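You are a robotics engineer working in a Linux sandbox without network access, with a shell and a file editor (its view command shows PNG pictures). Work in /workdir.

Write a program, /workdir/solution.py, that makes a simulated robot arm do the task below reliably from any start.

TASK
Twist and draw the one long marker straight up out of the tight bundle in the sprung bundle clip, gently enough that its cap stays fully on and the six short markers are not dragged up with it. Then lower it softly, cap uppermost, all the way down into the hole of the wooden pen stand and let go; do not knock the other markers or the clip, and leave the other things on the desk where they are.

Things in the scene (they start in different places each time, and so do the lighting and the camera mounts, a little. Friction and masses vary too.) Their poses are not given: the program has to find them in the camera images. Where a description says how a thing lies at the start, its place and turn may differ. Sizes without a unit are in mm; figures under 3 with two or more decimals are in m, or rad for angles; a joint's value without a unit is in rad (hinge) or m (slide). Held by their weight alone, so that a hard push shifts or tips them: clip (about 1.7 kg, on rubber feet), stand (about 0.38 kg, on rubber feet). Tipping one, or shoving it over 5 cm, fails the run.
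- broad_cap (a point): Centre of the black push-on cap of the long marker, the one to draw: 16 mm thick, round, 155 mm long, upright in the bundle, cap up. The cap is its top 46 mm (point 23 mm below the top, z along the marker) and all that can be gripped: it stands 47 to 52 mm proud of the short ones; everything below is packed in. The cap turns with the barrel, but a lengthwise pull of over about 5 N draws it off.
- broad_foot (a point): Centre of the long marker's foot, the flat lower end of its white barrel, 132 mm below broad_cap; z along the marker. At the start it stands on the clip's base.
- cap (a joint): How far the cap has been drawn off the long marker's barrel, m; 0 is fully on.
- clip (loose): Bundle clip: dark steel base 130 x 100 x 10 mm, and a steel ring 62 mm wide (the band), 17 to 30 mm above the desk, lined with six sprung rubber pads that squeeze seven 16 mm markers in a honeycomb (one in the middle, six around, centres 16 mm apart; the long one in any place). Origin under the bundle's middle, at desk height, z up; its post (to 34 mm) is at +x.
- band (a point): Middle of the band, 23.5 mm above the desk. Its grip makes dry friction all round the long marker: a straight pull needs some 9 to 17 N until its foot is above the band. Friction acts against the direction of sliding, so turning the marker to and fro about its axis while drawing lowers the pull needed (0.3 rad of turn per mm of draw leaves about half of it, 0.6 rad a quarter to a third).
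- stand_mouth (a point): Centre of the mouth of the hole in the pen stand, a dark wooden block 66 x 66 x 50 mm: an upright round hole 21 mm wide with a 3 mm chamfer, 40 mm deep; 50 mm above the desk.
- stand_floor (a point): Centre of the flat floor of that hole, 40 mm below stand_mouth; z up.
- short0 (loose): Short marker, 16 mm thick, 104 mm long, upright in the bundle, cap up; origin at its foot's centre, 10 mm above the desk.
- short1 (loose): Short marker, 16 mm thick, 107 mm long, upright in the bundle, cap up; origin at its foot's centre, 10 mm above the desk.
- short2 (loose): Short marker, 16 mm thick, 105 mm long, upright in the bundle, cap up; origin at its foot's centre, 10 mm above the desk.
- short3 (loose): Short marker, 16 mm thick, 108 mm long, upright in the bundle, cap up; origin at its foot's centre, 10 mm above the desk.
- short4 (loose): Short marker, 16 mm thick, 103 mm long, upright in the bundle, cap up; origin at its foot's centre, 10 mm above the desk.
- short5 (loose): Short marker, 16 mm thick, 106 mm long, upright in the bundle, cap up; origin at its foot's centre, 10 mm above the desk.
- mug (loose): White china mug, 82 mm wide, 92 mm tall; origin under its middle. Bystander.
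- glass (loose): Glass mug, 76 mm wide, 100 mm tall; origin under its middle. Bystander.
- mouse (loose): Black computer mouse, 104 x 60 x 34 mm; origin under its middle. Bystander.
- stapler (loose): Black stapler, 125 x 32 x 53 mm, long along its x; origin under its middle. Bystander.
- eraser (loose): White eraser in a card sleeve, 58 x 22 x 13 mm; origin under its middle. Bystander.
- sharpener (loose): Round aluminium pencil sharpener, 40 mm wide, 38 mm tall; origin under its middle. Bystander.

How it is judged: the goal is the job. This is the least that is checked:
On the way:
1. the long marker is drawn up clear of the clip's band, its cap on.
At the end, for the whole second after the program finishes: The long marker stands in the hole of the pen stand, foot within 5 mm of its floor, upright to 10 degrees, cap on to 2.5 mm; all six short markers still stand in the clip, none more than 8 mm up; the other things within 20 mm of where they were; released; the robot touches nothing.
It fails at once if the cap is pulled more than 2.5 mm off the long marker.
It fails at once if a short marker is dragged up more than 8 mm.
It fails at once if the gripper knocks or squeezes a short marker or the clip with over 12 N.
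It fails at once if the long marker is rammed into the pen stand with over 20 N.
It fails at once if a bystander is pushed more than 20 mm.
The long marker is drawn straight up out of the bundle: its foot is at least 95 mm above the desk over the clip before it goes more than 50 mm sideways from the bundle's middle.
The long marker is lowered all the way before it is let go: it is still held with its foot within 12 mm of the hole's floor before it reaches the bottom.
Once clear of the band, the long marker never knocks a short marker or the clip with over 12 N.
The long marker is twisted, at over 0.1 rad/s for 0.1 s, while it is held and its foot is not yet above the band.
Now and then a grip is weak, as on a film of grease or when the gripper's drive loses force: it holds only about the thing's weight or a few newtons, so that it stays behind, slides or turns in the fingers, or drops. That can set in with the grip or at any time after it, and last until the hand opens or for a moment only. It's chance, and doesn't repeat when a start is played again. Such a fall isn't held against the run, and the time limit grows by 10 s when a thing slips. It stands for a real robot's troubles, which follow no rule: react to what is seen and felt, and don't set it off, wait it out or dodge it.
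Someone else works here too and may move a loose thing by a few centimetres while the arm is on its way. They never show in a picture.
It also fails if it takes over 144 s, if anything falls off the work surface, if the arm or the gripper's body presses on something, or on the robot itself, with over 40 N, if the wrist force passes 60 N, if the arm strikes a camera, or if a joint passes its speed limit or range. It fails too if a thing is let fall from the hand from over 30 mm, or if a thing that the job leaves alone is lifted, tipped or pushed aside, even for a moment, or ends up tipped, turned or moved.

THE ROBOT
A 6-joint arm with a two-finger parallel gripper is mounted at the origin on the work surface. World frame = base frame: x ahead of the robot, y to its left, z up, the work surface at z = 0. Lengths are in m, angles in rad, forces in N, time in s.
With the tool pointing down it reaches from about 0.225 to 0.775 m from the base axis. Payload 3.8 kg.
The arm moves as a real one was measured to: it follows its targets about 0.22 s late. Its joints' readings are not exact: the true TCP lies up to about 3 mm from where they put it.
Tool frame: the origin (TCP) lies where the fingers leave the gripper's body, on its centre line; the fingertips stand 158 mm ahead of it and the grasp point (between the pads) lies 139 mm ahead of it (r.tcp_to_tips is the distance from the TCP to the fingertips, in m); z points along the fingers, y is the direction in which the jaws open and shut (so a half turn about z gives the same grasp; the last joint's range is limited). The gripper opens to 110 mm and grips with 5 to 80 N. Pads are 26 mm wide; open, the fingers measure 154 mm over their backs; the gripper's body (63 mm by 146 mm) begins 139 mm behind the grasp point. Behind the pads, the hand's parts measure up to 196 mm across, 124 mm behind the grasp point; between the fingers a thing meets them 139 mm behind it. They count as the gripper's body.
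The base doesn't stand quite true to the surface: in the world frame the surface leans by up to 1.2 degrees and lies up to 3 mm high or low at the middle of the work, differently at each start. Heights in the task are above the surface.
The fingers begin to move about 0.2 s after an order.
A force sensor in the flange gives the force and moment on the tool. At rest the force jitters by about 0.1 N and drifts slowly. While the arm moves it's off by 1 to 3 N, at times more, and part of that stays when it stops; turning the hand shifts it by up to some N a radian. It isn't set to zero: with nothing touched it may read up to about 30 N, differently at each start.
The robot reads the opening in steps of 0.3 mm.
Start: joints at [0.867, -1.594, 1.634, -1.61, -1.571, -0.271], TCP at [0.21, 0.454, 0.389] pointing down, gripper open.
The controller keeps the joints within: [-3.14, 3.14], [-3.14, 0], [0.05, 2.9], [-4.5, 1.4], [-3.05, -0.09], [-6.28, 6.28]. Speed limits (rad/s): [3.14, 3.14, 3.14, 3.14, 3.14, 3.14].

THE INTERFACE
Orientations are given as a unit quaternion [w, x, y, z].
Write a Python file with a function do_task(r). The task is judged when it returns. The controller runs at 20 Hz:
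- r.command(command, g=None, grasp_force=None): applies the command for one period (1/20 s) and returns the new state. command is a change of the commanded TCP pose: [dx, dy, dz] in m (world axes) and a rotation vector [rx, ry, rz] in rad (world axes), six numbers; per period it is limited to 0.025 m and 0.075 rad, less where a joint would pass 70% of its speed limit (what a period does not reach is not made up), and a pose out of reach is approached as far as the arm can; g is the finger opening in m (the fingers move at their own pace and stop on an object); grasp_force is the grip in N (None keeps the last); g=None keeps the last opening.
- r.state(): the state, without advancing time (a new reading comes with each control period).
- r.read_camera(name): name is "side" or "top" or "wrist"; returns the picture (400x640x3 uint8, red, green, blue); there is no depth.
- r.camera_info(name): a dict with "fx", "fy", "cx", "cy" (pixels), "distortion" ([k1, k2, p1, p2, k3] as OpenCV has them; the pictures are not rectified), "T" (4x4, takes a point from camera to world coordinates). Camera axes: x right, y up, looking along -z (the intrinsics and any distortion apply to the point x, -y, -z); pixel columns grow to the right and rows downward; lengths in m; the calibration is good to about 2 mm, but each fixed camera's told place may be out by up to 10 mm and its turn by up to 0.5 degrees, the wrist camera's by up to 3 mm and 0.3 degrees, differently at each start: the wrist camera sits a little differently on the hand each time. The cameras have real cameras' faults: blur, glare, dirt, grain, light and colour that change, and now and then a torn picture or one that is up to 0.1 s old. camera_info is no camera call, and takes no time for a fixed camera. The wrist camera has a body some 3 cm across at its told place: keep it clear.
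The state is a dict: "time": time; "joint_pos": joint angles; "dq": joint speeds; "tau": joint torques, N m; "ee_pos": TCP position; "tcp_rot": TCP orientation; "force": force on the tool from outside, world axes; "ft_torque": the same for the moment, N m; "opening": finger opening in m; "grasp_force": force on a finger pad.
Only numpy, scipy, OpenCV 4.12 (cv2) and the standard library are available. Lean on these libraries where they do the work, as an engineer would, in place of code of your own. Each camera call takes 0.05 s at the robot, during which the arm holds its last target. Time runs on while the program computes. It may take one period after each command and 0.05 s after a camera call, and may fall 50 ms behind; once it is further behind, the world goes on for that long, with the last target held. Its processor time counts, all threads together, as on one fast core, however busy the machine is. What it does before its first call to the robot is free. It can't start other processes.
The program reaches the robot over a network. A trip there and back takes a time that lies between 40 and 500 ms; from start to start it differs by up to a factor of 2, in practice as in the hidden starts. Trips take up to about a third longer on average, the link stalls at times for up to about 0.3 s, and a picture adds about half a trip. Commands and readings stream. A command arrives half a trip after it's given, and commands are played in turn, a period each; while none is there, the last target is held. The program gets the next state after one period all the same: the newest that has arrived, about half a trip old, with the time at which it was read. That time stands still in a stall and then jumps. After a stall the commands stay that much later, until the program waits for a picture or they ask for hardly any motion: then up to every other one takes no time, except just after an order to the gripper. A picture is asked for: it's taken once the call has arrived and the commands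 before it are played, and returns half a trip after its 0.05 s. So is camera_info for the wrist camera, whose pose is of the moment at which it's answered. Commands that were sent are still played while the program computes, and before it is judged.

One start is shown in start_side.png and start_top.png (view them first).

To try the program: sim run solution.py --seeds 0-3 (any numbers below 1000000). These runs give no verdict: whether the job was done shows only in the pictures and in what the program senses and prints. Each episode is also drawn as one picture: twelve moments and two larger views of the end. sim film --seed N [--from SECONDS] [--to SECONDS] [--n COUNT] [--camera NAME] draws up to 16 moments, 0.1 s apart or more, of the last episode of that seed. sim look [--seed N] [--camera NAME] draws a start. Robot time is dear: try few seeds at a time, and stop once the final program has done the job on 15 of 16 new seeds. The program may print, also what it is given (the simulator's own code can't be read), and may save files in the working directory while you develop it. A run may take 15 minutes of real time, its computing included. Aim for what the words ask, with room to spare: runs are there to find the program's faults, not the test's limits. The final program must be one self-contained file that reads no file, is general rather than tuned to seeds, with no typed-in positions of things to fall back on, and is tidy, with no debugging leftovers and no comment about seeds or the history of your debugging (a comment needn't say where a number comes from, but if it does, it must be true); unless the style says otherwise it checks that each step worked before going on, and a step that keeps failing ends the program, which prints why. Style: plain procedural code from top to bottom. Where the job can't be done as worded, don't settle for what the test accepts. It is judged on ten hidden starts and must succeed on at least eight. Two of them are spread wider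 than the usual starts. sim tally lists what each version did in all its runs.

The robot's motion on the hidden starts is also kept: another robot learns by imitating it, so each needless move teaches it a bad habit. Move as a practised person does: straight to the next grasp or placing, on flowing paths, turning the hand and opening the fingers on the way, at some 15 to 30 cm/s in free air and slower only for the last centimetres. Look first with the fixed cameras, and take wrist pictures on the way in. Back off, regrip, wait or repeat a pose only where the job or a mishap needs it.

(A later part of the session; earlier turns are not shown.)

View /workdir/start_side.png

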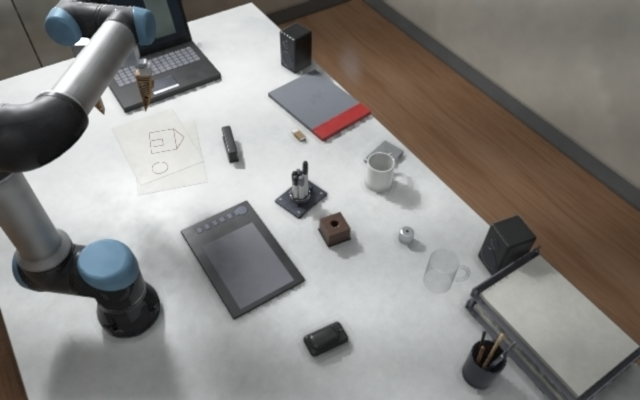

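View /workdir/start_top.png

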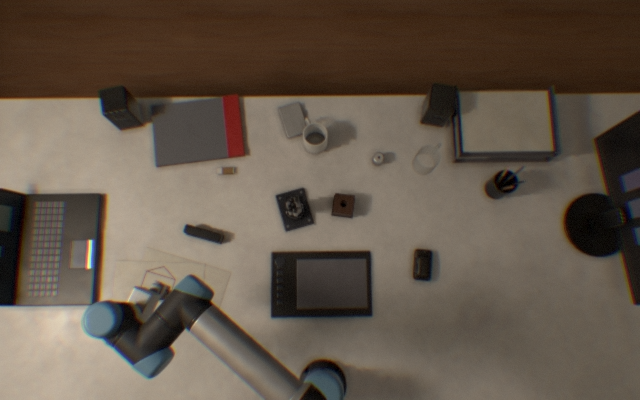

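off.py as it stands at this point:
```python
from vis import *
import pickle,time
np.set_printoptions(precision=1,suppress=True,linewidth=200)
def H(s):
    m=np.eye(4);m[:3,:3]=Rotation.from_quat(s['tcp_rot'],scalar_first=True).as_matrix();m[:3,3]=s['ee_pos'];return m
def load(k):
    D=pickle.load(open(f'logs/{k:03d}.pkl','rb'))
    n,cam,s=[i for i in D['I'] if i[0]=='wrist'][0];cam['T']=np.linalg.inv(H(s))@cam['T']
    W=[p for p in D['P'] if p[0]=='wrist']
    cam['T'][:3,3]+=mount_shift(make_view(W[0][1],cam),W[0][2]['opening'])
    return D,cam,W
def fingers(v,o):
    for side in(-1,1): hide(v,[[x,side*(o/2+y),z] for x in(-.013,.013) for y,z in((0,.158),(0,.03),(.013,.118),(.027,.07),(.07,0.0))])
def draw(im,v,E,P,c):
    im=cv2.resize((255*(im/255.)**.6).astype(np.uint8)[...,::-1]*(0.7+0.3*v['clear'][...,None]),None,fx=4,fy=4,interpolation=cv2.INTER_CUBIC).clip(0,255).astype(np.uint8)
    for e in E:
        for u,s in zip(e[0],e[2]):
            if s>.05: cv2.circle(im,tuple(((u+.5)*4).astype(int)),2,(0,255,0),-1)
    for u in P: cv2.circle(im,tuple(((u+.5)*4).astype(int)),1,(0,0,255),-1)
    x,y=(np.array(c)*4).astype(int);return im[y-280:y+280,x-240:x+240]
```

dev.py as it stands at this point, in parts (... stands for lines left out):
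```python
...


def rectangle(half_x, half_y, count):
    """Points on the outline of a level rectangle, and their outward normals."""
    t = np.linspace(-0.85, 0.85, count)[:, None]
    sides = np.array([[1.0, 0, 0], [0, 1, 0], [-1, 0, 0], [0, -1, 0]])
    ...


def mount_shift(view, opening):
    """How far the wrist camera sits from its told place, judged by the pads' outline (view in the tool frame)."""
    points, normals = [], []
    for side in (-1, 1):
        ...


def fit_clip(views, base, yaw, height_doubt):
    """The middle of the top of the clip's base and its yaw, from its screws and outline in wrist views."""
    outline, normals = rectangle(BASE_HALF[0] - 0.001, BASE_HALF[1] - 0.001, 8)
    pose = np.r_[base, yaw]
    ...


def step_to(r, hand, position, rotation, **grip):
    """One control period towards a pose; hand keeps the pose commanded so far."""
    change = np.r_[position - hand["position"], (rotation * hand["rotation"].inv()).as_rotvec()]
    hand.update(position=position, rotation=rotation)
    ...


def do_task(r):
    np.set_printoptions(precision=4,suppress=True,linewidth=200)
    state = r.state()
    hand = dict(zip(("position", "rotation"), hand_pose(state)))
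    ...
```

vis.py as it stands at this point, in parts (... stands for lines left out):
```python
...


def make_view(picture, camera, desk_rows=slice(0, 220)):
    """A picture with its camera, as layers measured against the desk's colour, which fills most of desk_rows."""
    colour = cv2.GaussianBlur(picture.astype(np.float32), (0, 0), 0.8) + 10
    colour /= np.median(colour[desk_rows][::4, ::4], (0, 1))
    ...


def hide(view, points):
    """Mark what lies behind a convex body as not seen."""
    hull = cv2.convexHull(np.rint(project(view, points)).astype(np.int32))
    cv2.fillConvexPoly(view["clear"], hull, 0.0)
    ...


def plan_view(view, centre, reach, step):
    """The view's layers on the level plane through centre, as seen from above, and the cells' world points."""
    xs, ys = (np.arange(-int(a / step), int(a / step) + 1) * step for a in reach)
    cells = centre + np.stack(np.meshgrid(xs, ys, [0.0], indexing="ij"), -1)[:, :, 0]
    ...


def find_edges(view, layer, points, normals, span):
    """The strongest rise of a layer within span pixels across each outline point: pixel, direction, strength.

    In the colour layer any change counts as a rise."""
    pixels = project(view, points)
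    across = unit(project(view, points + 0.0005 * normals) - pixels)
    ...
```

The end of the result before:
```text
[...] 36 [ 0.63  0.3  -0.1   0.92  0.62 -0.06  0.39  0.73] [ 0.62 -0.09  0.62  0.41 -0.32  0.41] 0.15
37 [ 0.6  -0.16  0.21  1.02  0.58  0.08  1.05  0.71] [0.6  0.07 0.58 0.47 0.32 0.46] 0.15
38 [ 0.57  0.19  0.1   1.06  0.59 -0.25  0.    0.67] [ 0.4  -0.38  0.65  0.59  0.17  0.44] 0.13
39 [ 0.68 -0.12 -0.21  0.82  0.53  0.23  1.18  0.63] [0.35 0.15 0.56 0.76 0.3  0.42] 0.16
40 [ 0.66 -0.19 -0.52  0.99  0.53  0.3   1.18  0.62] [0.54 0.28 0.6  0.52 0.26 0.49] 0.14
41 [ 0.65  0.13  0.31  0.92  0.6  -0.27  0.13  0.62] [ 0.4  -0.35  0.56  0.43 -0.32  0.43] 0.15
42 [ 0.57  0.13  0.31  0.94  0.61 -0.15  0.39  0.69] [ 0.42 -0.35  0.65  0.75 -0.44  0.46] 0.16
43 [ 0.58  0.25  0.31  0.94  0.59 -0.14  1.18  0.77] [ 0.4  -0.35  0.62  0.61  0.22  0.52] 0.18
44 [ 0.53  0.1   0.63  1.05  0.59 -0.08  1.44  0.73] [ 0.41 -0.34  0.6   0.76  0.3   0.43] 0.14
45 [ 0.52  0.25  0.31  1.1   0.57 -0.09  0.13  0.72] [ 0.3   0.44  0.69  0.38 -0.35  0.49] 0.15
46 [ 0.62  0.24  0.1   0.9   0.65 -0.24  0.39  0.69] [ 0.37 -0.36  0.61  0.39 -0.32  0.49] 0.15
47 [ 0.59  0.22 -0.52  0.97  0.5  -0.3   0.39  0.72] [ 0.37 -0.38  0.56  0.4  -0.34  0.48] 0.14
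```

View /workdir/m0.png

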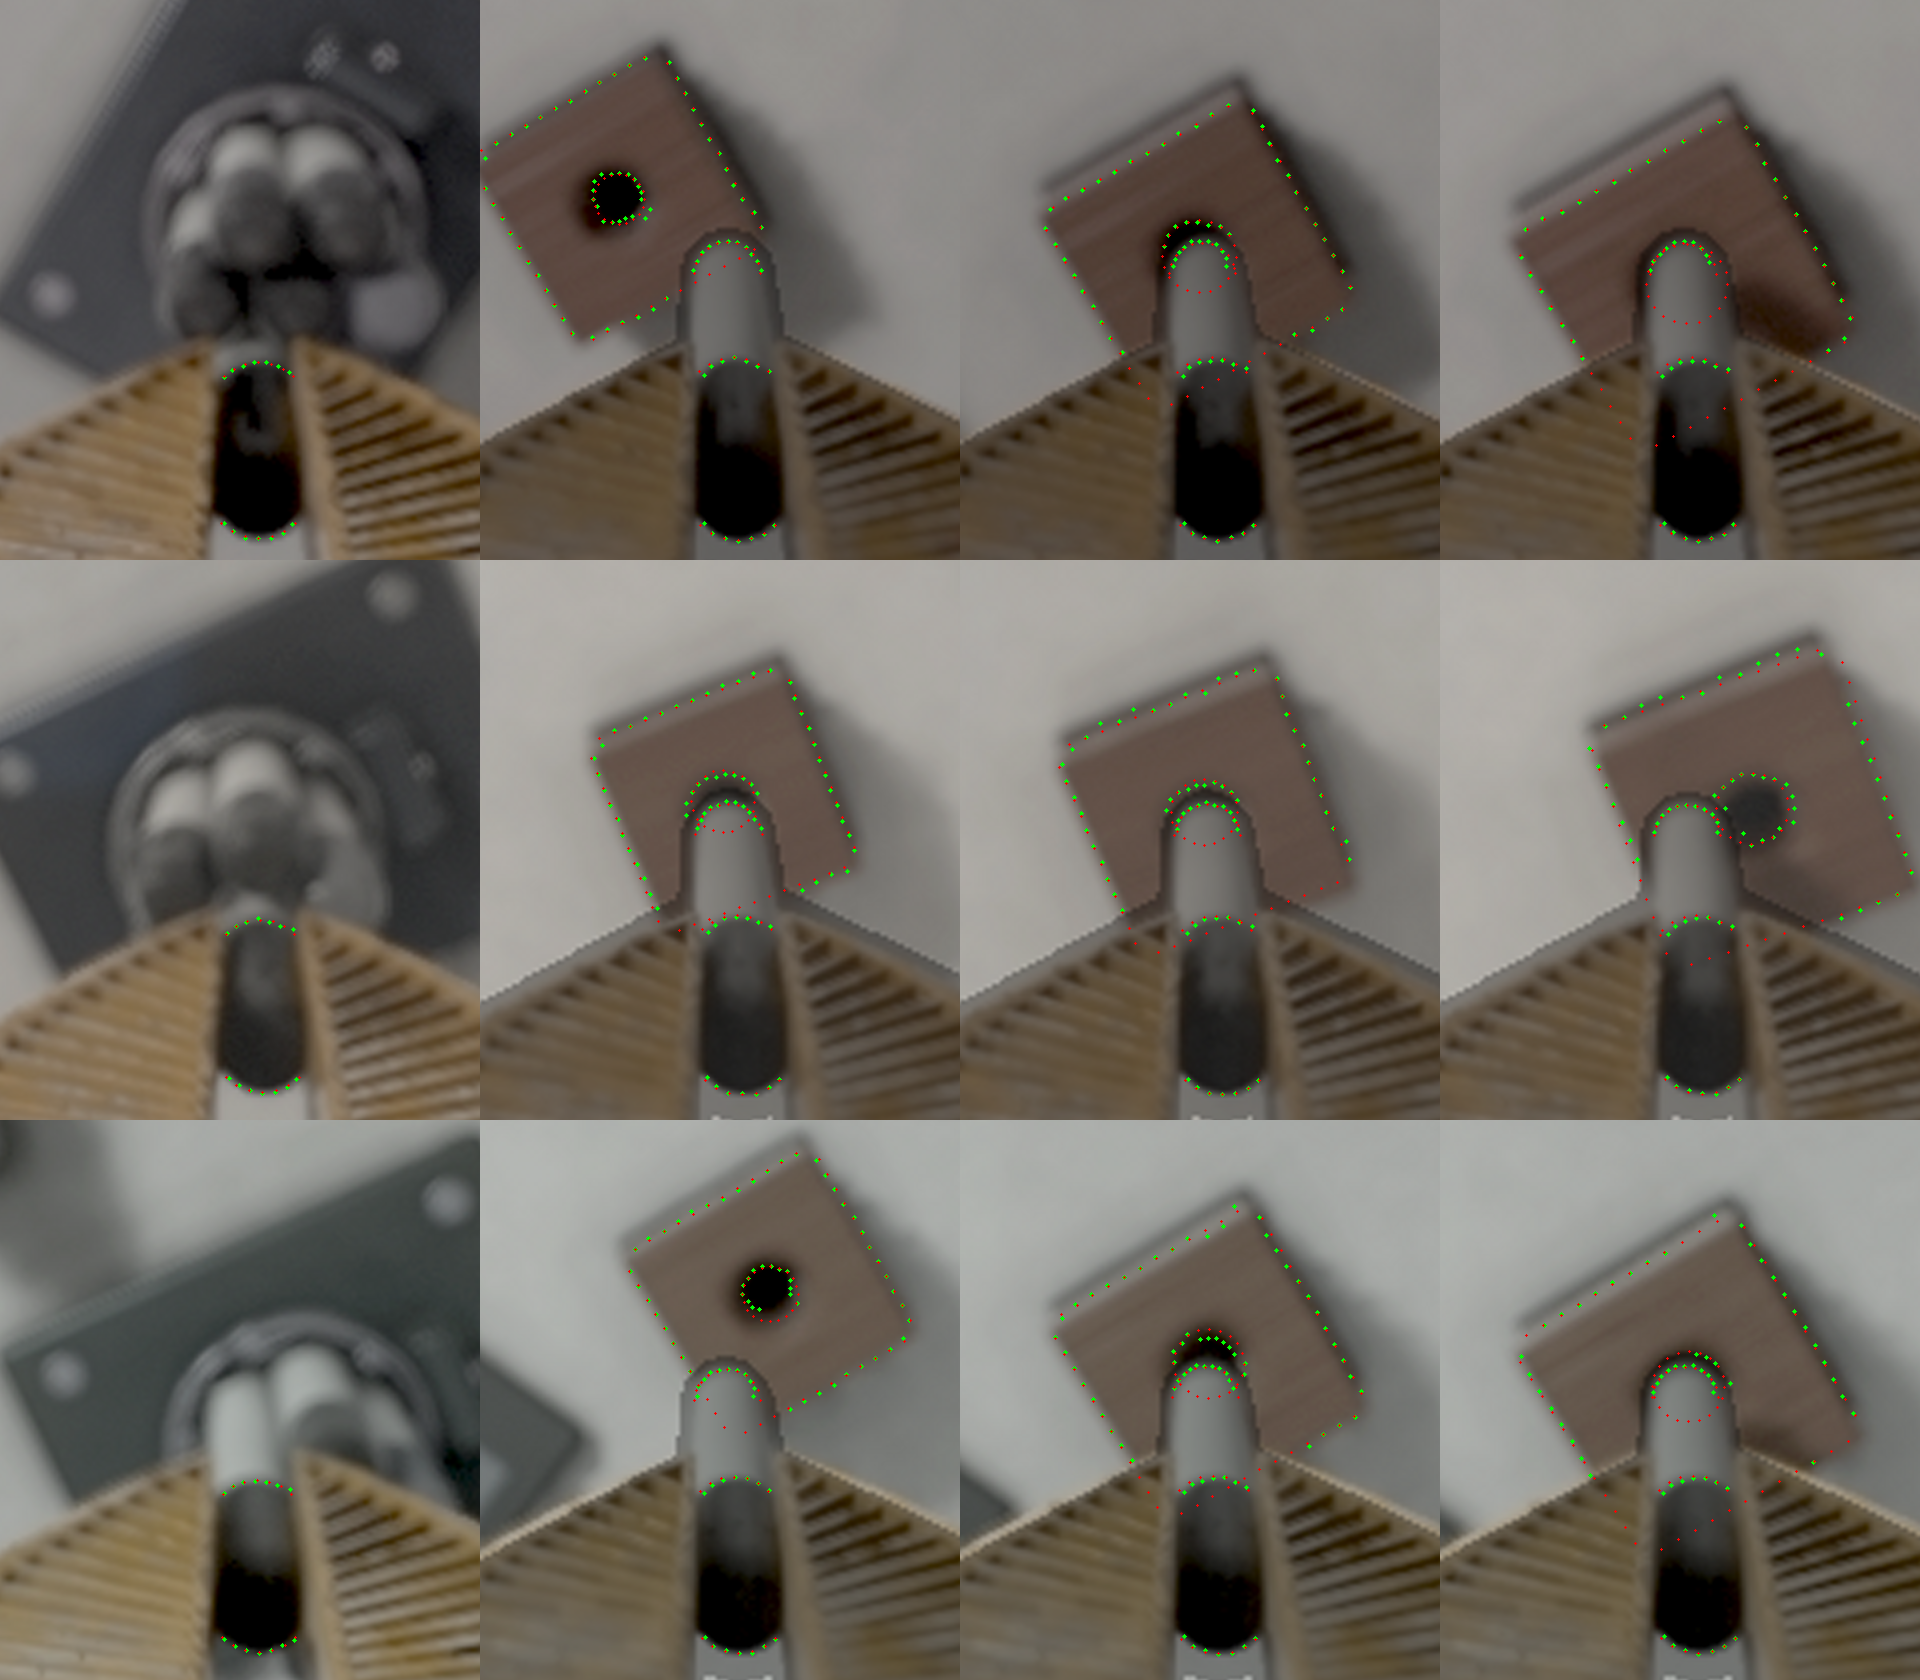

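```bash
cd /workdir; cat > solution.py <<'E'
"""Twist the long marker out of the bundle clip and stand it in the pen stand.

The fixed cameras find the clip and the stand. Two wrist pictures on the way in place the cap. The marker is
drawn in to-and-fro sweeps, carried over, lined up with the hole in one more picture and lowered to the floor.
"""
import cv2
import numpy as np
from scipy.ndimage import convolve1d, map_coordinates, maximum_filter
from scipy.optimize import least_squares
from scipy.spatial.transform import Rotation

cv2.setNumThreads(1)

# Sizes, m.
TIPS = 0.158                    # TCP to fingertips
PAD_HALF = 0.0126               # half the width of a pad, as pictures show it
LENGTH, RADIUS, CAP = 0.155, 0.008, 0.046
BASE_TOP = 0.010                # the clip's base, on which the markers stand
BASE_HALF = (0.064, 0.049)      # as pictures show it
BUNDLE = np.array([-0.005, 0.0, 0.0])       # the bundle's middle, from the middle of the base
SCREWS = np.array([[x, y, 0.001] for x in (-0.0497, 0.0497) for y in (-0.0367, 0.0367)])
SLOTS = np.array([[0.0, 0.0, 0.0]] + [[0.016 * np.cos(a), 0.016 * np.sin(a), 0.0] for a in np.arange(6) * np.pi / 3])
STAND_TOP, HOLE_RADIUS, HOLE_DEPTH = 0.050, 0.0105, 0.040
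STAND_HALF = 0.0323             # as pictures show it
UP = np.array([0.0, 0.0, 1.0])

# How the job is done.
WORK_MIDDLE, WORK_REACH = np.array([0.55, 0.0, 0.0]), (0.25, 0.45)      # the part of the desk that is searched
GRIP_TOP = TIPS - 0.036         # TCP to the top of the gripped cap
FIRM, LIGHT = 40.0, 5.0         # N; the light grip lets the marker slide before it can be rammed
FREE = 0.027                    # drawn this far, the foot is well above the band
SWEEP = 1.3                     # rad to either side while twisting
CARRY = 0.150                   # height of the foot above the desk while it is carried
PERIOD = 0.05
TRIES = 4


class Failed(Exception):
    """A step that cannot be done."""


# ---------------------------------------------------------------- geometry

def unit(v):
    return v / np.linalg.norm(v, axis=-1, keepdims=True)


def level(v):
    return v * np.array([1.0, 1.0, 0.0])


def turn(yaw):
    return Rotation.from_rotvec([0.0, 0.0, yaw])


def swing(a, b):
    """The least rotation that takes direction a to direction b."""
    return Rotation.align_vectors([unit(b)], [unit(a)])[0]


def pose_matrix(position, rotation):
    matrix = np.eye(4)
    matrix[:3, :3], matrix[:3, 3] = rotation.as_matrix(), position
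    return matrix


def level_grid(reach, step):
    g = np.arange(-reach, reach + step / 2, step)
    grid = np.stack(np.meshgrid(g, g, [0.0]), -1).reshape(-1, 3)
    return grid[np.linalg.norm(grid, axis=1) <= reach + 1e-9]


def rectangle(half_x, half_y, count):
    """Points on the outline of a level rectangle, and their outward normals."""
    t = np.linspace(-0.85, 0.85, count)[:, None]
    sides = np.array([[1.0, 0, 0], [0, 1, 0], [-1, 0, 0], [0, -1, 0]])
    points = np.vstack([n + t * np.cross(UP, n) for n in sides]) * [half_x, half_y, 0]
    return points, np.repeat(sides, count, 0)


def circle(radius, count):
    a = np.arange(count) * 2 * np.pi / count
    normals = np.stack([np.cos(a), np.sin(a), 0 * a], -1)
    return radius * normals, normals


# ---------------------------------------------------------------- pictures

def make_view(picture, camera, desk_rows):
    """A picture with its camera, as layers measured against the desk's colour, which fills most of desk_rows."""
    colour = cv2.GaussianBlur(picture.astype(np.float32), (0, 0), 0.8) + 10
    colour /= np.median(colour[desk_rows][::4, ::4], (0, 1))
    red, green, blue = cv2.split(colour)
    grey = (red + green + blue) / 3
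    return dict(camera, colour=colour, grey=grey, log=np.log(grey), clear=np.ones_like(grey),
                wood=2 * (green + blue) - 4 * red)      # low on reddish things


def project(view, points):
    p = (np.asarray(points) - view["T"][:3, 3]) @ view["T"][:3, :3]
    x, y = -p[..., 0] / p[..., 2], p[..., 1] / p[..., 2]
    k1, k2, p1, p2, k3 = view["distortion"]
    q = np.minimum(x * x + y * y, 1.5)
    f = 1 + q * (k1 + q * (k2 + q * k3))
    return np.stack([view["fx"] * (x * f + 2 * p1 * x * y + p2 * (q + 2 * x * x)) + view["cx"],
                     view["fy"] * (y * f + 2 * p2 * x * y + p1 * (q + 2 * y * y)) + view["cy"]], -1)


def sample(image, pixels):
    if image.ndim == 3:
        return np.stack([sample(image[..., c], pixels) for c in range(3)], -1)
    return map_coordinates(image, [pixels[..., 1], pixels[..., 0]], order=1, mode="nearest")


def hide(view, points):
    """Mark what lies behind a convex body as not seen."""
    hull = cv2.convexHull(np.rint(project(view, points)).astype(np.int32))
    cv2.fillConvexPoly(view["clear"], hull, 0.0)
    cv2.polylines(view["clear"], [hull], True, 0.0, 5)


def plan_view(view, centre, reach, step):
    """The view's layers on the level plane through centre, as seen from above, and the cells' world points."""
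    xs, ys = (np.arange(-int(a / step), int(a / step) + 1) * step for a in reach)
    cells = centre + np.stack(np.meshgrid(xs, ys, [0.0], indexing="ij"), -1)[:, :, 0]
    pixels = project(view, cells).astype(np.float32)
    plan = {name: cv2.remap(view[name], pixels, None, cv2.INTER_LINEAR, borderMode=cv2.BORDER_REPLICATE)
            for name in ("log", "wood")}
    return dict(plan, clear=cv2.remap(view["clear"], pixels, None, cv2.INTER_NEAREST), cells=cells, step=step)


def match_outline(plan, layer, points, normals, yaws, spots=()):
    """Per cell of a plan view, how well a dark outline with bright spots fits there, and at what yaw."""
    image, step = plan[layer], plan["step"]
    smooth = cv2.GaussianBlur(image, (0, 0), 0.8)
    slope = np.array(np.gradient(smooth))
    slope /= np.linalg.norm(slope, axis=0) + 0.04
    blobs = np.tanh((smooth - cv2.GaussianBlur(image, (0, 0), 0.006 / step)) / 0.12)
    pad = int(np.linalg.norm(points, axis=1).max() / step) + 2
    cues = np.pad(np.array([*slope, blobs]) * plan["clear"], ((0, 0), (pad, pad), (pad, pad)))
    rows, cols = image.shape
    scores = np.zeros((len(yaws), rows, cols), np.float32)
    for score, yaw in zip(scores, yaws):
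        cells = np.rint(turn(yaw).apply(np.vstack([points, *spots])) / step).astype(int) + pad
        for (i, j, _), n in zip(cells, (turn(yaw).apply(normals) / len(points)).astype(np.float32)):
            score += n[0] * cues[0, i:i + rows, j:j + cols] + n[1] * cues[1, i:i + rows, j:j + cols]
        for i, j, _ in cells[len(points):]:
            score += 0.1 * cues[2, i:i + rows, j:j + cols]
    return scores.max(0), yaws[scores.argmax(0)]


def match_clip(plan):
    """The clip's base: a dark rectangle with four bright screws."""
    return match_outline(plan, "log", *rectangle(*BASE_HALF, 10), np.radians(np.arange(-90, 90, 6.0)), SCREWS)


def match_stand(plan):
    """The stand's top: a dark reddish square with a darker hole."""
    square, yaws = rectangle(STAND_HALF, STAND_HALF, 7), np.radians(np.arange(0, 90, 7.5))
    red, yaw = match_outline(plan, "wood", *square, yaws)
    dark, _ = match_outline(plan, "log", *square, yaws)
    hole, _ = match_outline(plan, "log", *circle(0.009, 16), np.zeros(1))
    return 0.5 * red + 0.25 * dark + 0.25 * hole, yaw


def spot(match, view, centre, reach, step, witness=None):
    """The best match within reach of centre: its middle, yaw and score. A witness view helps to choose."""
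    plan = plan_view(view, centre, np.add(reach, 0.085), step)
    score, yaw = match(plan)
    choice = score.copy()
    if witness is not None:
        choice += 0.7 * maximum_filter(match(plan_view(witness, centre, np.add(reach, 0.085), step))[0],
                                       int(0.07 / step))
    choice[np.any(np.abs(plan["cells"] - centre)[..., :2] > reach, -1)] = -np.inf
    k = np.unravel_index(choice.argmax(), choice.shape)
    return plan["cells"][k], yaw[k], score[k]


def find_edges(view, layer, points, normals, span):
    """The strongest rise of a layer within span pixels across each outline point: pixel, direction, strength.

    In the colour layer any change counts as a rise."""
    pixels = project(view, points)
    across = unit(project(view, points + 0.0005 * normals) - pixels)
    t = np.arange(-span - 1, span + 1.01, 0.25)
    profile = sample(view[layer], pixels[:, None] + t[:, None] * across[:, None])
    rise = profile[:, 8:] - profile[:, :-8]
    if layer == "colour":
        rise = np.linalg.norm(rise, axis=2)
    k = rise.argmax(1)
    found = pixels + t[4:-4][k, None] * across
    return found, across, rise.max(1) * (k > 0) * (k < rise.shape[1] - 1) * sample(view["clear"], found)


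def edge_errors(view, points, edges):
    pixels, across, strength = edges
    return np.sum((project(view, points) - pixels) * across, -1) * np.clip(strength / 0.05, 0, 1)


def contrast(view, points, normals, gap):
    """How surely outlines are brighter on the side their normals point to, from -1 to 1."""
    dark, bright = (sample(view["log"], project(view, points + s * normals)) for s in (-gap, gap))
    return np.mean((bright - dark) / (np.abs(bright - dark) + 0.25), -1)


def mount_shift(view, opening):
    """How far the wrist camera sits from its told place, judged by the pads' outline (view in the tool frame)."""
    points, normals = [], []
    for side in (-1, 1):
        points += [[x, side * opening / 2, TIPS] for x in np.linspace(-0.008, 0.008, 8)]
        points += [[PAD_HALF, side * opening / 2, z] for z in np.linspace(0.100, 0.148, 12)]
        normals += [[0.0, -side, 0.0]] * 20
    points, normals = np.array(points), np.array(normals)
    shifts = level_grid(0.005, 0.0005)[:, None]
    inner, outer = (sample(view["colour"], project(view, points - shifts + s * normals)) for s in (-0.0008, 0.0008))
    shift = shifts[np.minimum(np.linalg.norm(outer - inner, axis=2), 0.4).sum(1).argmax(), 0]
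    edges = find_edges(view, "colour", points - shift, normals, 2.5)
    return least_squares(lambda s: np.r_[edge_errors(view, points - s, edges), s / 0.002], shift,
                         loss="cauchy", f_scale=0.6, x_scale=0.001).x


def find_screws(view, base, yaw):
    """The screws of the clip's base that show near their expected places: their numbers and pixels."""
    blobs = cv2.GaussianBlur(view["log"], (0, 0), 1.6) - cv2.GaussianBlur(view["log"], (0, 0), 3.6)
    grid = level_grid(5.5, 0.25)[:, :2]
    numbers, pixels = [], []
    for number, expected in enumerate(project(view, base + turn(yaw).apply(SCREWS))):
        value = sample(blobs, expected + grid)
        peak = grid[value.argmax()]
        if value.max() > 0.04 and np.linalg.norm(peak) < 5 and sample(view["clear"], (expected + peak)[None])[0] > 0.5:
            weight = np.maximum(value - 0.6 * value.max(), 0) * (np.linalg.norm(grid - peak, axis=1) < 3)
            numbers.append(number)
            pixels.append(expected + np.average(grid, 0, weight))
    return numbers, np.reshape(pixels, (-1, 2))


def fit_clip(views, base, yaw, height_doubt):
    """The middle of the top of the clip's base and its yaw, from its screws and outline in wrist views."""
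    outline, normals = rectangle(*BASE_HALF, 8)
    pose = np.r_[base, yaw]
    for span in (4, 2):
        seen = [(view, find_screws(view, pose[:3], pose[3]),
                 find_edges(view, "grey", pose[:3] + turn(pose[3]).apply(outline), turn(pose[3]).apply(normals), span))
                for view in views]

        def errors(q):
            screws, rim = q[:3] + turn(q[3]).apply(SCREWS), q[:3] + turn(q[3]).apply(outline)
            parts = [[0.3 * (q[2] - base[2]) / height_doubt]]
            for view, (numbers, pixels), edges in seen:
                parts += [(project(view, screws[numbers]) - pixels).ravel(), 0.08 * edge_errors(view, rim, edges)]
            return np.concatenate(parts)

        pose = least_squares(errors, pose, loss="cauchy", f_scale=0.7, x_scale=[0.001] * 3 + [0.02]).x
    return pose[:3], pose[3]


def cap_scores(view, tops):
    """How well a dark upright cap on a white barrel shows with its top at each of tops."""
    sight = tops.mean(0) - view["T"][:3, 3]
    side = unit(np.cross(sight, UP))
    far = np.cross(side, unit(sight))
    a = np.linspace(0, np.pi, 11)[:, None]
    dome = np.cos(a) * side + np.sin(a) * far
    depth = np.linspace(0.012, 0.042, 6)[:, None]
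    a = np.linspace(0.25, 0.75, 5)[:, None] * np.pi
    rim = np.cos(a) * side - np.sin(a) * np.cross(UP, side)
    points = np.vstack([0.0068 * dome - 0.006 * UP, 0.0073 * side - depth * UP, -0.0073 * side - depth * UP,
                        RADIUS * rim - CAP * UP])
    normals = np.vstack([dome, np.tile(side, (6, 1)), np.tile(-side, (6, 1)), np.tile(-far, (5, 1))])
    return contrast(view, tops[:, None] + points, normals, 1.5 * np.linalg.norm(sight) / view["fx"])


def find_cap(views, weights, tops, lean):
    """Which of the possible places of the cap's top it is at, where exactly (within lean), and the score."""
    grid = level_grid(lean, lean / 10)
    scores = np.array([np.average([cap_scores(view, top + grid) for view in views], 0, weights) for top in tops])
    scores -= 0.07 * np.sum(grid ** 2, 1) / lean ** 2
    number, k = np.unravel_index(scores.argmax(), scores.shape)
    return number, tops[number] + grid[k], scores.max()


def fit_stand(view, mouth, yaw):
    """The middle of the stand's mouth from its top's outline and its hole, and how many edge points fit."""
    square, square_normals = rectangle(STAND_HALF, STAND_HALF, 12)
    ring, ring_normals = circle(HOLE_RADIUS, 20)
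    pose = np.r_[mouth, yaw, 0.0]

    def outlines(q):
        return q[:3] + turn(q[3]).apply(square), q[:3] + ring + q[4] * ring_normals - 0.002 * UP

    def errors(q):
        top, hole = outlines(q)
        return np.r_[edge_errors(view, top, edges[0]), 0.6 * edge_errors(view, hole, edges[1])]

    for span in (4.5, 2.5):
        top, hole = outlines(pose)
        edges = (find_edges(view, "wood", top, turn(pose[3]).apply(square_normals), span),
                 find_edges(view, "wood", hole, -ring_normals, span))
        pose = least_squares(lambda q: np.r_[errors(q), [(q[2] - mouth[2]) / 0.008] * 12, q[4] / 0.001], pose,
                             loss="cauchy", f_scale=0.7, x_scale=[0.001] * 3 + [0.02, 0.001]).x
    return pose[:3], np.sum((np.r_[edges[0][2], edges[1][2]] > 0.03) & (np.abs(errors(pose)) < 1.2))


def held_cap(view):
    """How far ahead of the TCP the top of the cap between the fingers is, and the score (view in the tool frame)."""
    a = np.linspace(-0.8, 0.8, 7)
    far = np.stack([np.cos(a), np.sin(a), 0 * a], -1)
    points, normals = np.vstack([0.0072 * far + 0.004 * UP, CAP * UP - RADIUS * far]), np.vstack([far, -far])
    tops = np.arange(0.075, TIPS + 0.005, 0.001)
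    score = contrast(view, points + tops[:, None, None] * UP, normals, 0.0012)
    top = tops[score.argmax()]
    edges = find_edges(view, "grey", points + top * UP, normals, 3)
    return least_squares(lambda q: edge_errors(view, points + q * UP, edges), [top],
                         loss="cauchy", x_scale=0.001).x[0], score.max()


def held_foot(view, top):
    """The held marker's foot in the tool frame, by its white end against the stand."""
    a = np.linspace(-1.5, 1.5, 11)
    near = np.stack([-np.cos(a), np.sin(a), 0 * a], -1)
    points = (top + LENGTH - 0.001) * UP + RADIUS * near
    leans = level_grid(0.008, 0.001)
    score = contrast(view, points + leans[:, None], -near, 0.0012)
    lean = leans[score.argmax()] if score.max() > 0.3 else np.zeros(3)
    edges = find_edges(view, "grey", points + lean, -near, 2.5)
    lean = least_squares(lambda q: np.r_[edge_errors(view, points + [*q, 0], edges), q / 0.005], lean[:2],
                         loss="cauchy", x_scale=0.001).x
    return np.r_[lean, top + LENGTH]


# ---------------------------------------------------------------- the arm

def tcp_pose(state):
    return np.array(state["ee_pos"]), Rotation.from_quat(state["tcp_rot"], scalar_first=True)


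def step_to(r, hand, position, rotation, **grip):
    """One control period towards a pose; hand keeps the pose commanded so far."""
    change = np.r_[position - hand["position"], (rotation * hand["rotation"].inv()).as_rotvec()]
    hand.update(position=position, rotation=rotation)
    return r.command(change, **grip)


def hold(r, seconds, **grip):
    for _ in range(round(seconds / PERIOD)):
        r.command(np.zeros(6), **grip)


def move(r, hand, legs, stop=None, blend=0.45, **grip):
    """Follow legs (position, rotation, speed) in one flowing move. False if stop(state) cut it short."""
    first = hand["rotation"]
    times, knots = [0.0], [np.r_[hand["position"], 0, 0, 0]]
    for position, rotation, speed in legs:
        knots.append(np.r_[position, (rotation * first.inv()).as_rotvec()])
        way = knots[-1] - knots[-2]
        times.append(times[-1] + max(np.linalg.norm(way[:3]) / speed, np.linalg.norm(way[3:]) / 1.0, PERIOD))
    t = np.arange(-blend / 2, times[-1] + blend / 2 + PERIOD, PERIOD)
    path = np.stack([np.interp(t, times, k) for k in np.transpose(knots)], -1)
    window = np.hanning(2 * round(blend / PERIOD / 2) + 3)
    for pose in convolve1d(path, window / window.sum(), axis=0, mode="nearest")[1:]:
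        state = step_to(r, hand, pose[:3], Rotation.from_rotvec(pose[3:]) * first, **grip)
        if stop is not None and stop(state):
            return False
    return True


def wrist_views(r, hand):
    """A wrist picture once the arm has settled, as a view in the tool frame and one in the world frame."""
    hold(r, 0.35)
    own = make_view(r.read_camera("wrist"), hand["camera"], slice(0, 220))
    state = r.state()
    if not hand["mount_known"]:
        own["T"][:3, 3] += mount_shift(own, state["opening"])
        hand["mount_known"] = True
    finger = [(0, TIPS), (0, 0.03), (0.013, 0.118), (0.027, 0.07), (0.07, 0.0)]
    for side in (-1, 1):
        hide(own, [[x, side * (state["opening"] / 2 + y), z] for x in (-0.013, 0.013) for y, z in finger])
    return own, dict(own, T=pose_matrix(*tcp_pose(state)) @ own["T"])


def empty(state):
    return state["opening"] < 0.008


# ---------------------------------------------------------------- the steps

def survey(r):
    """Rough places of the clip's base and the stand's mouth, from the fixed cameras."""
    for _ in range(TRIES):
        top, side = (make_view(r.read_camera(name), r.camera_info(name), slice(130, 400)) for name in ("top", "side"))
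        base, _, clip_score = spot(match_clip, top, WORK_MIDDLE + BASE_TOP * UP, WORK_REACH, 0.004, side)
        mouth, _, stand_score = spot(match_stand, top, WORK_MIDDLE + STAND_TOP * UP, WORK_REACH, 0.004, side)
        if clip_score > 0.55 and stand_score > 0.35:
            return base, mouth
    raise Failed("the fixed cameras do not show the clip and the stand")


def slot_tops(base, yaws):
    """Where the long marker's top can be. The base looks the same after a half turn, so there may be two yaws."""
    return np.vstack([base + turn(yaw).apply(BUNDLE + SLOTS) + LENGTH * UP for yaw in yaws])


def bundle_yaw(view, base, yaw):
    """Settle the half turn of the clip's yaw by the side of the base's middle on which the bright band lies."""
    ring, normals = circle(0.031, 32)
    scores = []
    for candidate in (yaw, yaw + np.pi):
        middle = base + turn(candidate).apply(BUNDLE) + 0.018 * UP
        facing = normals @ unit(level(view["T"][:3, 3] - middle)) > 0
        scores.append(contrast(view, middle + ring[facing], -normals[facing], 0.003))
    return yaw if scores[0] >= scores[1] else yaw + np.pi


def reach_cap(r, hand, base):
    """Look at the bundle aslant on the way in, then from close by. Returns the cap's top, its foot and the base."""
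    upright = swing(hand["rotation"].apply(UP), -UP) * hand["rotation"]
    upright = turn(-0.5) * upright
    heading = unit(level(base - hand["position"]))
    for _ in range(TRIES):
        eye = base - 0.21 * heading + 0.40 * UP
        aim = upright.apply(hand["camera"]["T"][:3, :3] @ [0.25, 0.12, -1.0])
        tilted = swing(aim, base + 0.07 * UP - eye) * upright
        move(r, hand, [(eye - tilted.apply(hand["camera"]["T"][:3, 3]), tilted, 0.28)])
        _, far = wrist_views(r, hand)
        base, yaw, score = spot(match_clip, far, base, (0.07, 0.07), 0.002)
        if score < 0.55:
            continue
        base, yaw = fit_clip([far], base, yaw, 0.005)
        yaw = bundle_yaw(far, base, yaw)
        slot, cap, score = find_cap([far], [1], slot_tops(base, [yaw]), 0.006)
        print('DBG far', base, yaw, slot, cap, score)
        if score < 0.2:
            heading = turn(0.6).apply(heading)
            continue
        move(r, hand, [(cap + (TIPS + 0.035) * UP, upright, 0.25), (cap + (TIPS - 0.015) * UP, upright, 0.12)], g=0.08)
        _, near = wrist_views(r, hand)
        seen, _, score = spot(match_clip, near, base, (0.05, 0.05), 0.002)
        if score > 0.5 and np.linalg.norm(seen - base) < 0.008:
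            base, yaw = fit_clip([far, near], base, yaw, 0.01)
            tops = slot_tops(base, [yaw])
            slot, cap, score = find_cap([far, near], [2, 1], tops, 0.006)
            print('DBG near', base, yaw, slot, cap, score)
            return cap, tops[slot] - LENGTH * UP, base
        base = seen
        move(r, hand, [(hand["position"] + 0.05 * UP, upright, 0.15)])
    raise Failed("the long marker's cap cannot be made out in the bundle")


def grip_cap(r, hand, position, rotation):
    """Close on the cap at the given pose. Returns how far ahead of the TCP its top is, or None if it is not held."""
    move(r, hand, [(position, rotation, 0.06)], blend=0.3, g=0.035)
    hold(r, 0.25)
    hold(r, 0.2, g=0.0, grasp_force=FIRM)
    own, _ = wrist_views(r, hand)
    top, score = held_cap(own)
    print('DBG grip', top, score, r.state()["opening"], r.state()["grasp_force"])
    return top if 0.008 < r.state()["opening"] < 0.020 else None


def twist_up(r, hand, drawn):
    """Draw the marker along its axis in to-and-fro sweeps, rising only while the hand turns.

    Ends when the hand has risen enough to free the foot, or early if the band's drag is no longer felt."""
    start, first = hand["position"], hand["rotation"]
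    axis = -first.apply(UP)
    angle, risen, direction, moments = 0.0, 0.0, 1, []
    while drawn + risen < FREE:
        way = direction * SWEEP - angle
        periods = np.arange(int(abs(way) / 0.072) + 6) + 0.5
        pace = np.sin(np.pi / 2 * np.minimum(np.minimum(periods, periods[::-1]) / 5, 1)) ** 2
        felt = []
        for k, change in zip(periods, way * pace / pace.sum()):
            angle += change
            if 6 < k < len(periods) - 3:
                risen += abs(change) * np.interp(drawn + risen, [0.009, 0.020, 0.025], [0.0009, 0.0018, 0.003])
            state = step_to(r, hand, start + risen * axis, Rotation.from_rotvec(angle * axis) * first)
            if empty(state):
                return risen, False
            if direction * state["dq"][5] < -1.2:
                felt.append(-direction * np.dot(state["ft_torque"], axis))
        moments.append(np.mean(felt) if felt else np.nan)
        direction = -direction
        print('DBG sweep', round((drawn + risen) * 1e3, 1), round(np.mean(moments[-2:]), 3))
        if len(moments) > 2 and drawn + risen < 0.015 and np.mean(moments[-2:]) < 0.025:
            return risen, False
    return risen, True


def draw_marker(r, hand, cap, foot):
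    """Grip the cap and twist the marker up out of the band, gripping anew if it stays behind.

    Returns how far ahead of the TCP its top is."""
    axis = unit(cap - foot + 0.05 * UP)
    rotation = swing(hand["rotation"].apply(UP), -axis) * hand["rotation"]
    position, drawn, top = cap + GRIP_TOP * axis, 0.0, None
    for _ in range(2 * TRIES):
        if top is None:
            top = grip_cap(r, hand, position, rotation)
            if top is None:
                raise Failed("the fingers close on nothing where the cap should be")
        risen, _ = twist_up(r, hand, drawn)
        own, _ = wrist_views(r, hand)
        now, score = held_cap(own)
        slip = np.clip(now - top, 0, risen)
        drawn += risen - slip
        print('DBG drawn', drawn, now, score)
        if drawn > FREE - 0.003 and slip < 0.010:
            return now
        if slip > 0.002:
            print(f"the marker slipped {1000 * slip:.0f} mm in the fingers: gripping anew")
            hold(r, 0.4, g=0.035)
            position, top = hand["position"] - slip * axis, None
    raise Failed("the marker keeps slipping in the fingers")


def carry(r, hand, top, desk, mouth):
    """Lift the marker straight out and bring its foot to just above the stand. False if it is lost."""
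    rotation = hand["rotation"]
    axis, down_to_foot = -rotation.apply(UP), rotation.apply((top + LENGTH) * UP)
    rise = desk + CARRY - (hand["position"] + down_to_foot)[2]
    out = hand["position"] + rise * axis
    goal = mouth + 0.024 * UP + 0.012 * rotation.apply([1.0, 0, 0]) - down_to_foot
    return move(r, hand, [(hand["position"] + 0.01 * axis, rotation, 0.04), (out, rotation, 0.15),
                          (level(goal) + (out[2] - 0.015) * UP, rotation, 0.25), (goal, rotation, 0.15)], stop=empty)


def stand_marker(r, hand, mouth):
    """Line the foot up with the hole and lower it until it meets the floor. False if the marker is lost."""
    rotation = hand["rotation"]
    axis = -rotation.apply(UP)
    for _ in range(2 * TRIES):
        own, view = wrist_views(r, hand)
        if empty(r.state()):
            return False
        top, _ = held_cap(own)
        foot = held_foot(own, top)
        hide(own, np.vstack([end + circle(RADIUS, 12)[0] for end in (top * UP, foot)]))
        rough, yaw, score = spot(match_stand, view, mouth, (0.07, 0.07), 0.002)
        seen, count = fit_stand(view, rough, yaw)
        print('DBG stand', top, foot, mouth, rough, score, seen, count)
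        if score < 0.25 or count < 18:
            continue
        entry = seen - rotation.apply(foot)         # the TCP with the foot in the mouth
        mouth = level(seen) + mouth[2] * UP
        if np.linalg.norm(level(entry - hand["position"])) > 0.05:
            move(r, hand, [(entry + 0.024 * UP + 0.012 * rotation.apply([1.0, 0, 0]), rotation, 0.15)])
            continue

        rest = r.state()["force"][2]
        touch = []

        def stop(state):
            if state["force"][2] - rest > 4.0:
                touch.append(tcp_pose(state)[0][2])
            return bool(touch) or empty(state)

        move(r, hand, [(entry + 0.014 * axis, rotation, 0.08), (entry - 0.030 * axis, rotation, 0.03),
                       (entry - (HOLE_DEPTH + 0.018) * axis, rotation, 0.012)], stop, 0.3, grasp_force=LIGHT)
        if empty(r.state()):
            return False
        depth = entry[2] - touch[0] if touch else np.inf
        print('DBG depth', depth, entry[2] - hand["position"][2])
        if 0.025 < depth < np.inf:
            return True
        print("the foot did not meet the floor of the hole: lifting it to look again")
        move(r, hand, [(entry + 0.020 * UP, rotation, 0.08)])
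    raise Failed("the marker's foot cannot be brought into the hole")


def let_go(r, hand, mouth):
    """Open the fingers, rise clear and check that the marker stands in the hole."""
    hold(r, 0.45, g=0.06)
    move(r, hand, [(hand["position"] + 0.08 * UP, hand["rotation"], 0.15)])
    _, view = wrist_views(r, hand)


def do_task(r):
    hand = dict(zip(("position", "rotation"), tcp_pose(r.state())), camera=r.camera_info("wrist"), mount_known=False)
    hand["camera"]["T"] = np.linalg.inv(pose_matrix(hand["position"], hand["rotation"])) @ hand["camera"]["T"]
    try:
        rough_base, mouth = survey(r)
        cap, foot, base = reach_cap(r, hand, rough_base)
        mouth = mouth + (base - rough_base) * [1, 1, 0.3]       # the top camera's error is much the same at both
        top = draw_marker(r, hand, cap, foot)
        if not (carry(r, hand, top, base[2] - BASE_TOP, mouth) and stand_marker(r, hand, mouth)):
            raise Failed("the marker was lost")
        let_go(r, hand, mouth)
    except Failed as reason:
        print("stopped:", reason)
E
cat > go.sh <<'E'
(cat solution.py; echo "np.set_printoptions(precision=4,suppress=True,linewidth=200)"; cat ${2:-/dev/null} logger.py) > dev.py; sim run dev.py --seeds $1 | grep -v 'drawn, picture'
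E
sed -i 's/^from vis/from solution/' off.py
cat > t4.py <<'E'
from off import *
import glob
for f in sorted(glob.glob('data/p1_*')):
    D=pickle.load(open(f,'rb'));t,s=(make_view(*D[n],slice(130,400)) for n in('top','side'))
    for m,z in((match_clip,.01),(match_stand,.05)):
        a=spot(m,t,WORK_MIDDLE+z*UP,WORK_REACH,.004,s);b=spot(m,s,WORK_MIDDLE+z*UP,WORK_REACH,.004);c=spot(m,s,a[0],(.035,.035),.004)
        print(a[0]*1e3,round(a[2],2),b[0]*1e3,round(b[2],2),round(c[2],2))
E
python3 t4.py; bash go.sh 5-8
```

```text
[574. 152.  10.] 1.1 [574. 164.  10.] 0.7 0.7
[ 630. -128.   50.] 0.75 [ 630. -120.   50.] 0.65 0.65
[ 626. -116.   10.] 1.07 [ 626. -116.   10.] 1.0 1.0
[590. 248.  50.] 0.67 [594. 244.  50.] 0.63 0.63
[562. 256.  10.] 0.83 [546. 252.  10.] 0.76 0.76
[ 566. -100.   50.] 0.72 [ 554. -100.   50.] 0.53 0.53
[ 546. -272.   10.] 0.92 [ 554. -296.   10.] 0.9 0.9
[642. 308.  50.] 0.52 [650. 276.  50.] 0.54 0.54
[490. 236.  10.] 0.96 [ 430. -384.   10.] 0.64 0.56
[ 486. -176.   50.] 0.77 [ 490. -180.   50.] 0.64 0.64
seed 5: ran (44.98 s, 0.36 s of it while the program computed)
  peaks (forces smoothed over 0.04 s; joint_speed as a share of its limit): {'wrist_N': 11.13, 'joint_speed': 0.45}
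  printed:
    DBG far [ 0.6191 -0.0628  0.0044] -0.26245925888387944 6 [ 0.619  -0.0806  0.1594] 0.7088737550735473
    DBG near [ 0.6189 -0.0602  0.0081] -0.2585060038186517 6 [ 0.6182 -0.0786  0.1631] 0.6071469480514526
    DBG grip 0.12524069146334685 0.7588296 0.013072 39.99815758835666
    DBG sweep 0.9 0.547
    DBG sweep 3.0 0.129
    DBG sweep 5.1 -0.004
    DBG drawn 0.005054374303147212 0.12480835688756746 0.81415576
    DBG sweep 6.0 0.175
    DBG sweep 8.0 0.036
    DBG sweep 10.2 0.146
    DBG sweep 12.7 0.17
    DBG sweep 15.7 0.17
    DBG sweep 19.4 0.176
    DBG sweep 24.4 0.167
    DBG sweep 31.3 0.136
    DBG drawn 0.0313098876549796 0.12481962574463691 0.79175514
    DBG stand 0.12516429667084972 [-0.0016  0.0008  0.2802] [0.6549 0.1238 0.0494] [0.6589 0.1238 0.0494] 0.6212142 [0.6567 0.1225 0.0465] 50
    DBG depth 0.038437791620494266 0.04765837036422549
    log 3
seed 6: ran (43.58 s, 0.33 s of it while the program computed)
  peaks (forces smoothed over 0.04 s; joint_speed as a share of its limit): {'wrist_N': 10.92, 'joint_speed': 0.45}
  printed:
    DBG far [ 0.5734 -0.0942  0.0103] -0.2142907041309753 6 [ 0.5764 -0.1108  0.1653] 0.6426763475418091
    DBG near [ 0.5734 -0.0929  0.0127] -0.20798876888421158 6 [ 0.5765 -0.1095  0.1677] 0.5985750496864319
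    DBG grip 0.12508423200969881 0.7210646 0.013072 40.000257439533016
    DBG sweep 0.9 0.103
    DBG sweep 3.0 0.098
    DBG sweep 5.1 0.022
    DBG drawn 0.005054374303147212 0.12490898161705687 0.7326411
    DBG sweep 6.0 0.5
    DBG sweep 8.0 0.105
    DBG sweep 10.2 -0.008
    DBG drawn 0.01016311492101478 0.12498600266802717 0.7499718
    DBG sweep 11.2 0.432
    DBG sweep 13.9 0.034
    DBG sweep 17.2 0.068
    DBG sweep 21.3 0.051
    DBG sweep 27.4 0.027
    DBG drawn 0.02743373157416891 0.12492996820537958 0.6830899
    DBG stand 0.12519552240675172 [ 0.0017 -0.0009  0.2802] [0.5934 0.1991 0.0508] [0.5954 0.2031 0.0508] 0.378471 [0.5948 0.2019 0.0522] 47
    DBG depth 0.04230711786088881 0.04991115909326621
    log 4
seed 7: ran (47.88 s, 0.45 s of it while the program computed)
  peaks (forces smoothed over 0.04 s; joint_speed as a share of its limit): {'wrist_N': 9.69, 'joint_speed': 0.44}
  printed:
    DBG far [ 0.6314 -0.1155  0.0101] -0.33153481076227836 0 [ 0.6254 -0.1181  0.1651] 0.5613973311424255
    DBG near [ 0.6314 -0.1149  0.011 ] -0.3299474268872525 0 [ 0.6255 -0.1168  0.166 ] 0.4721156230767568
    DBG grip 0.12606449188961466 0.7677621 0.013072 39.99988780655258
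    DBG sweep 0.9 0.006
    DBG sweep 3.0 0.022
    DBG sweep 5.1 -0.021
    DBG drawn 0.005054374303147212 0.12576964753335254 0.7417793
    DBG sweep 6.0 nan
    DBG sweep 8.0 nan
    DBG sweep 10.2 0.006
    DBG drawn 0.01016311492101478 0.12597027987933127 0.7195551
    DBG sweep 11.2 0.029
    DBG sweep 13.9 0.027
    DBG sweep 17.2 0.054
    DBG sweep 21.3 0.049
    DBG sweep 27.4 0.049
    DBG drawn 0.026986386425434397 0.12651183703834917 0.68714553
    DBG stand 0.12573943772028992 [ 0.0003 -0.0001  0.2807] [0.4874 0.3131 0.0503] [0.4854 0.3111 0.0503] 0.6125027 [0.4868 0.3131 0.0504] 47
    DBG depth 0.03768296486973427 0.048873646990658215
    log 5
seed 8: ran (55.72 s, 0.65 s of it while the program computed)
  peaks (forces smoothed over 0.04 s; joint_speed as a share of its limit): {'wrist_N': 11.14, 'joint_speed': 0.45}; upsets: ['stand was moved 16 mm at 35.5 s']
  printed:
    DBG far [0.5626 0.2576 0.005 ] 0.34053183012613075 6 [0.573  0.2443 0.16  ] 0.7147934147834778
    DBG near [0.5606 0.2593 0.0084] 0.34972591052041374 6 [0.5718 0.2449 0.1634] 0.47686157401005425
    DBG grip 0.12148330623312749 0.74080473 0.013072 39.987540745642036
    DBG sweep 0.9 0.064
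    DBG sweep 3.0 0.082
    DBG sweep 5.1 0.054
    DBG sweep 7.1 0.051
    DBG sweep 9.2 0.05
    DBG sweep 11.5 0.046
    DBG sweep 14.3 0.039
    DBG sweep 17.7 0.031
    DBG sweep 21.9 0.017
    DBG sweep 28.3 -0.006
    DBG drawn 0.026799052873602874 0.12296271399893619 0.68216497
    DBG stand 0.12394721902805947 [0.0015 0.0002 0.2789] [ 0.5166 -0.2567  0.0495] [ 0.5226 -0.2627  0.0495] 0.68870306 [ 0.5205 -0.2633  0.0502] 58
    DBG depth 0.002900697709552147 0.019420272453748222
    the foot did not meet the floor of the hole: lifting it to look again
    DBG stand 0.10902169709108876 [0.0018 0.0001 0.264 ] [ 0.5205 -0.2633  0.0495] [ 0.5325 -0.2493  0.0495] 0.5165363 [ 0.5307 -0.2512  0.0519] 39
    DBG depth 0.0039956645715529815 0.023105017284398288
    the foot did not meet the floor of the hole: lifting it to look again
    DBG stand 0.10927376004904012 [0.0024 0.0007 0.2643] [ 0.5307 -0.2512  0.0495] [ 0.5327 -0.2512  0.0495] 0.41603756 [ 0.5309 -0.2504  0.0518] 42
    DBG depth 0.0049432852281782735 0.022782354732436505
    the foot did not meet the floor of the hole: lifting it to look again
    DBG stand 0.10922475948160909 [0.0025 0.0007 0.2642] [ 0.5309 -0.2504  0.0495] [ 0.5329 -0.2504  0.0495] 0.40103388 [ 0.5311 -0.2505  0.0514] 43
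    DBG depth 0.00395251125613888 0.022553048632428463
    the foot did not meet the floor of the hole: lifting it to look again
    DBG stand 0.1077072004592716 [0.0033 0.0007 0.2627] [ 0.5311 -0.2505  0.0495] [ 0.5331 -0.2505  0.0495] 0.41803458 [ 0.5308 -0.2507  0.0511] 42
    DBG depth 0.04290923708016131 0.050812048590986814
    log 6
4 run
```

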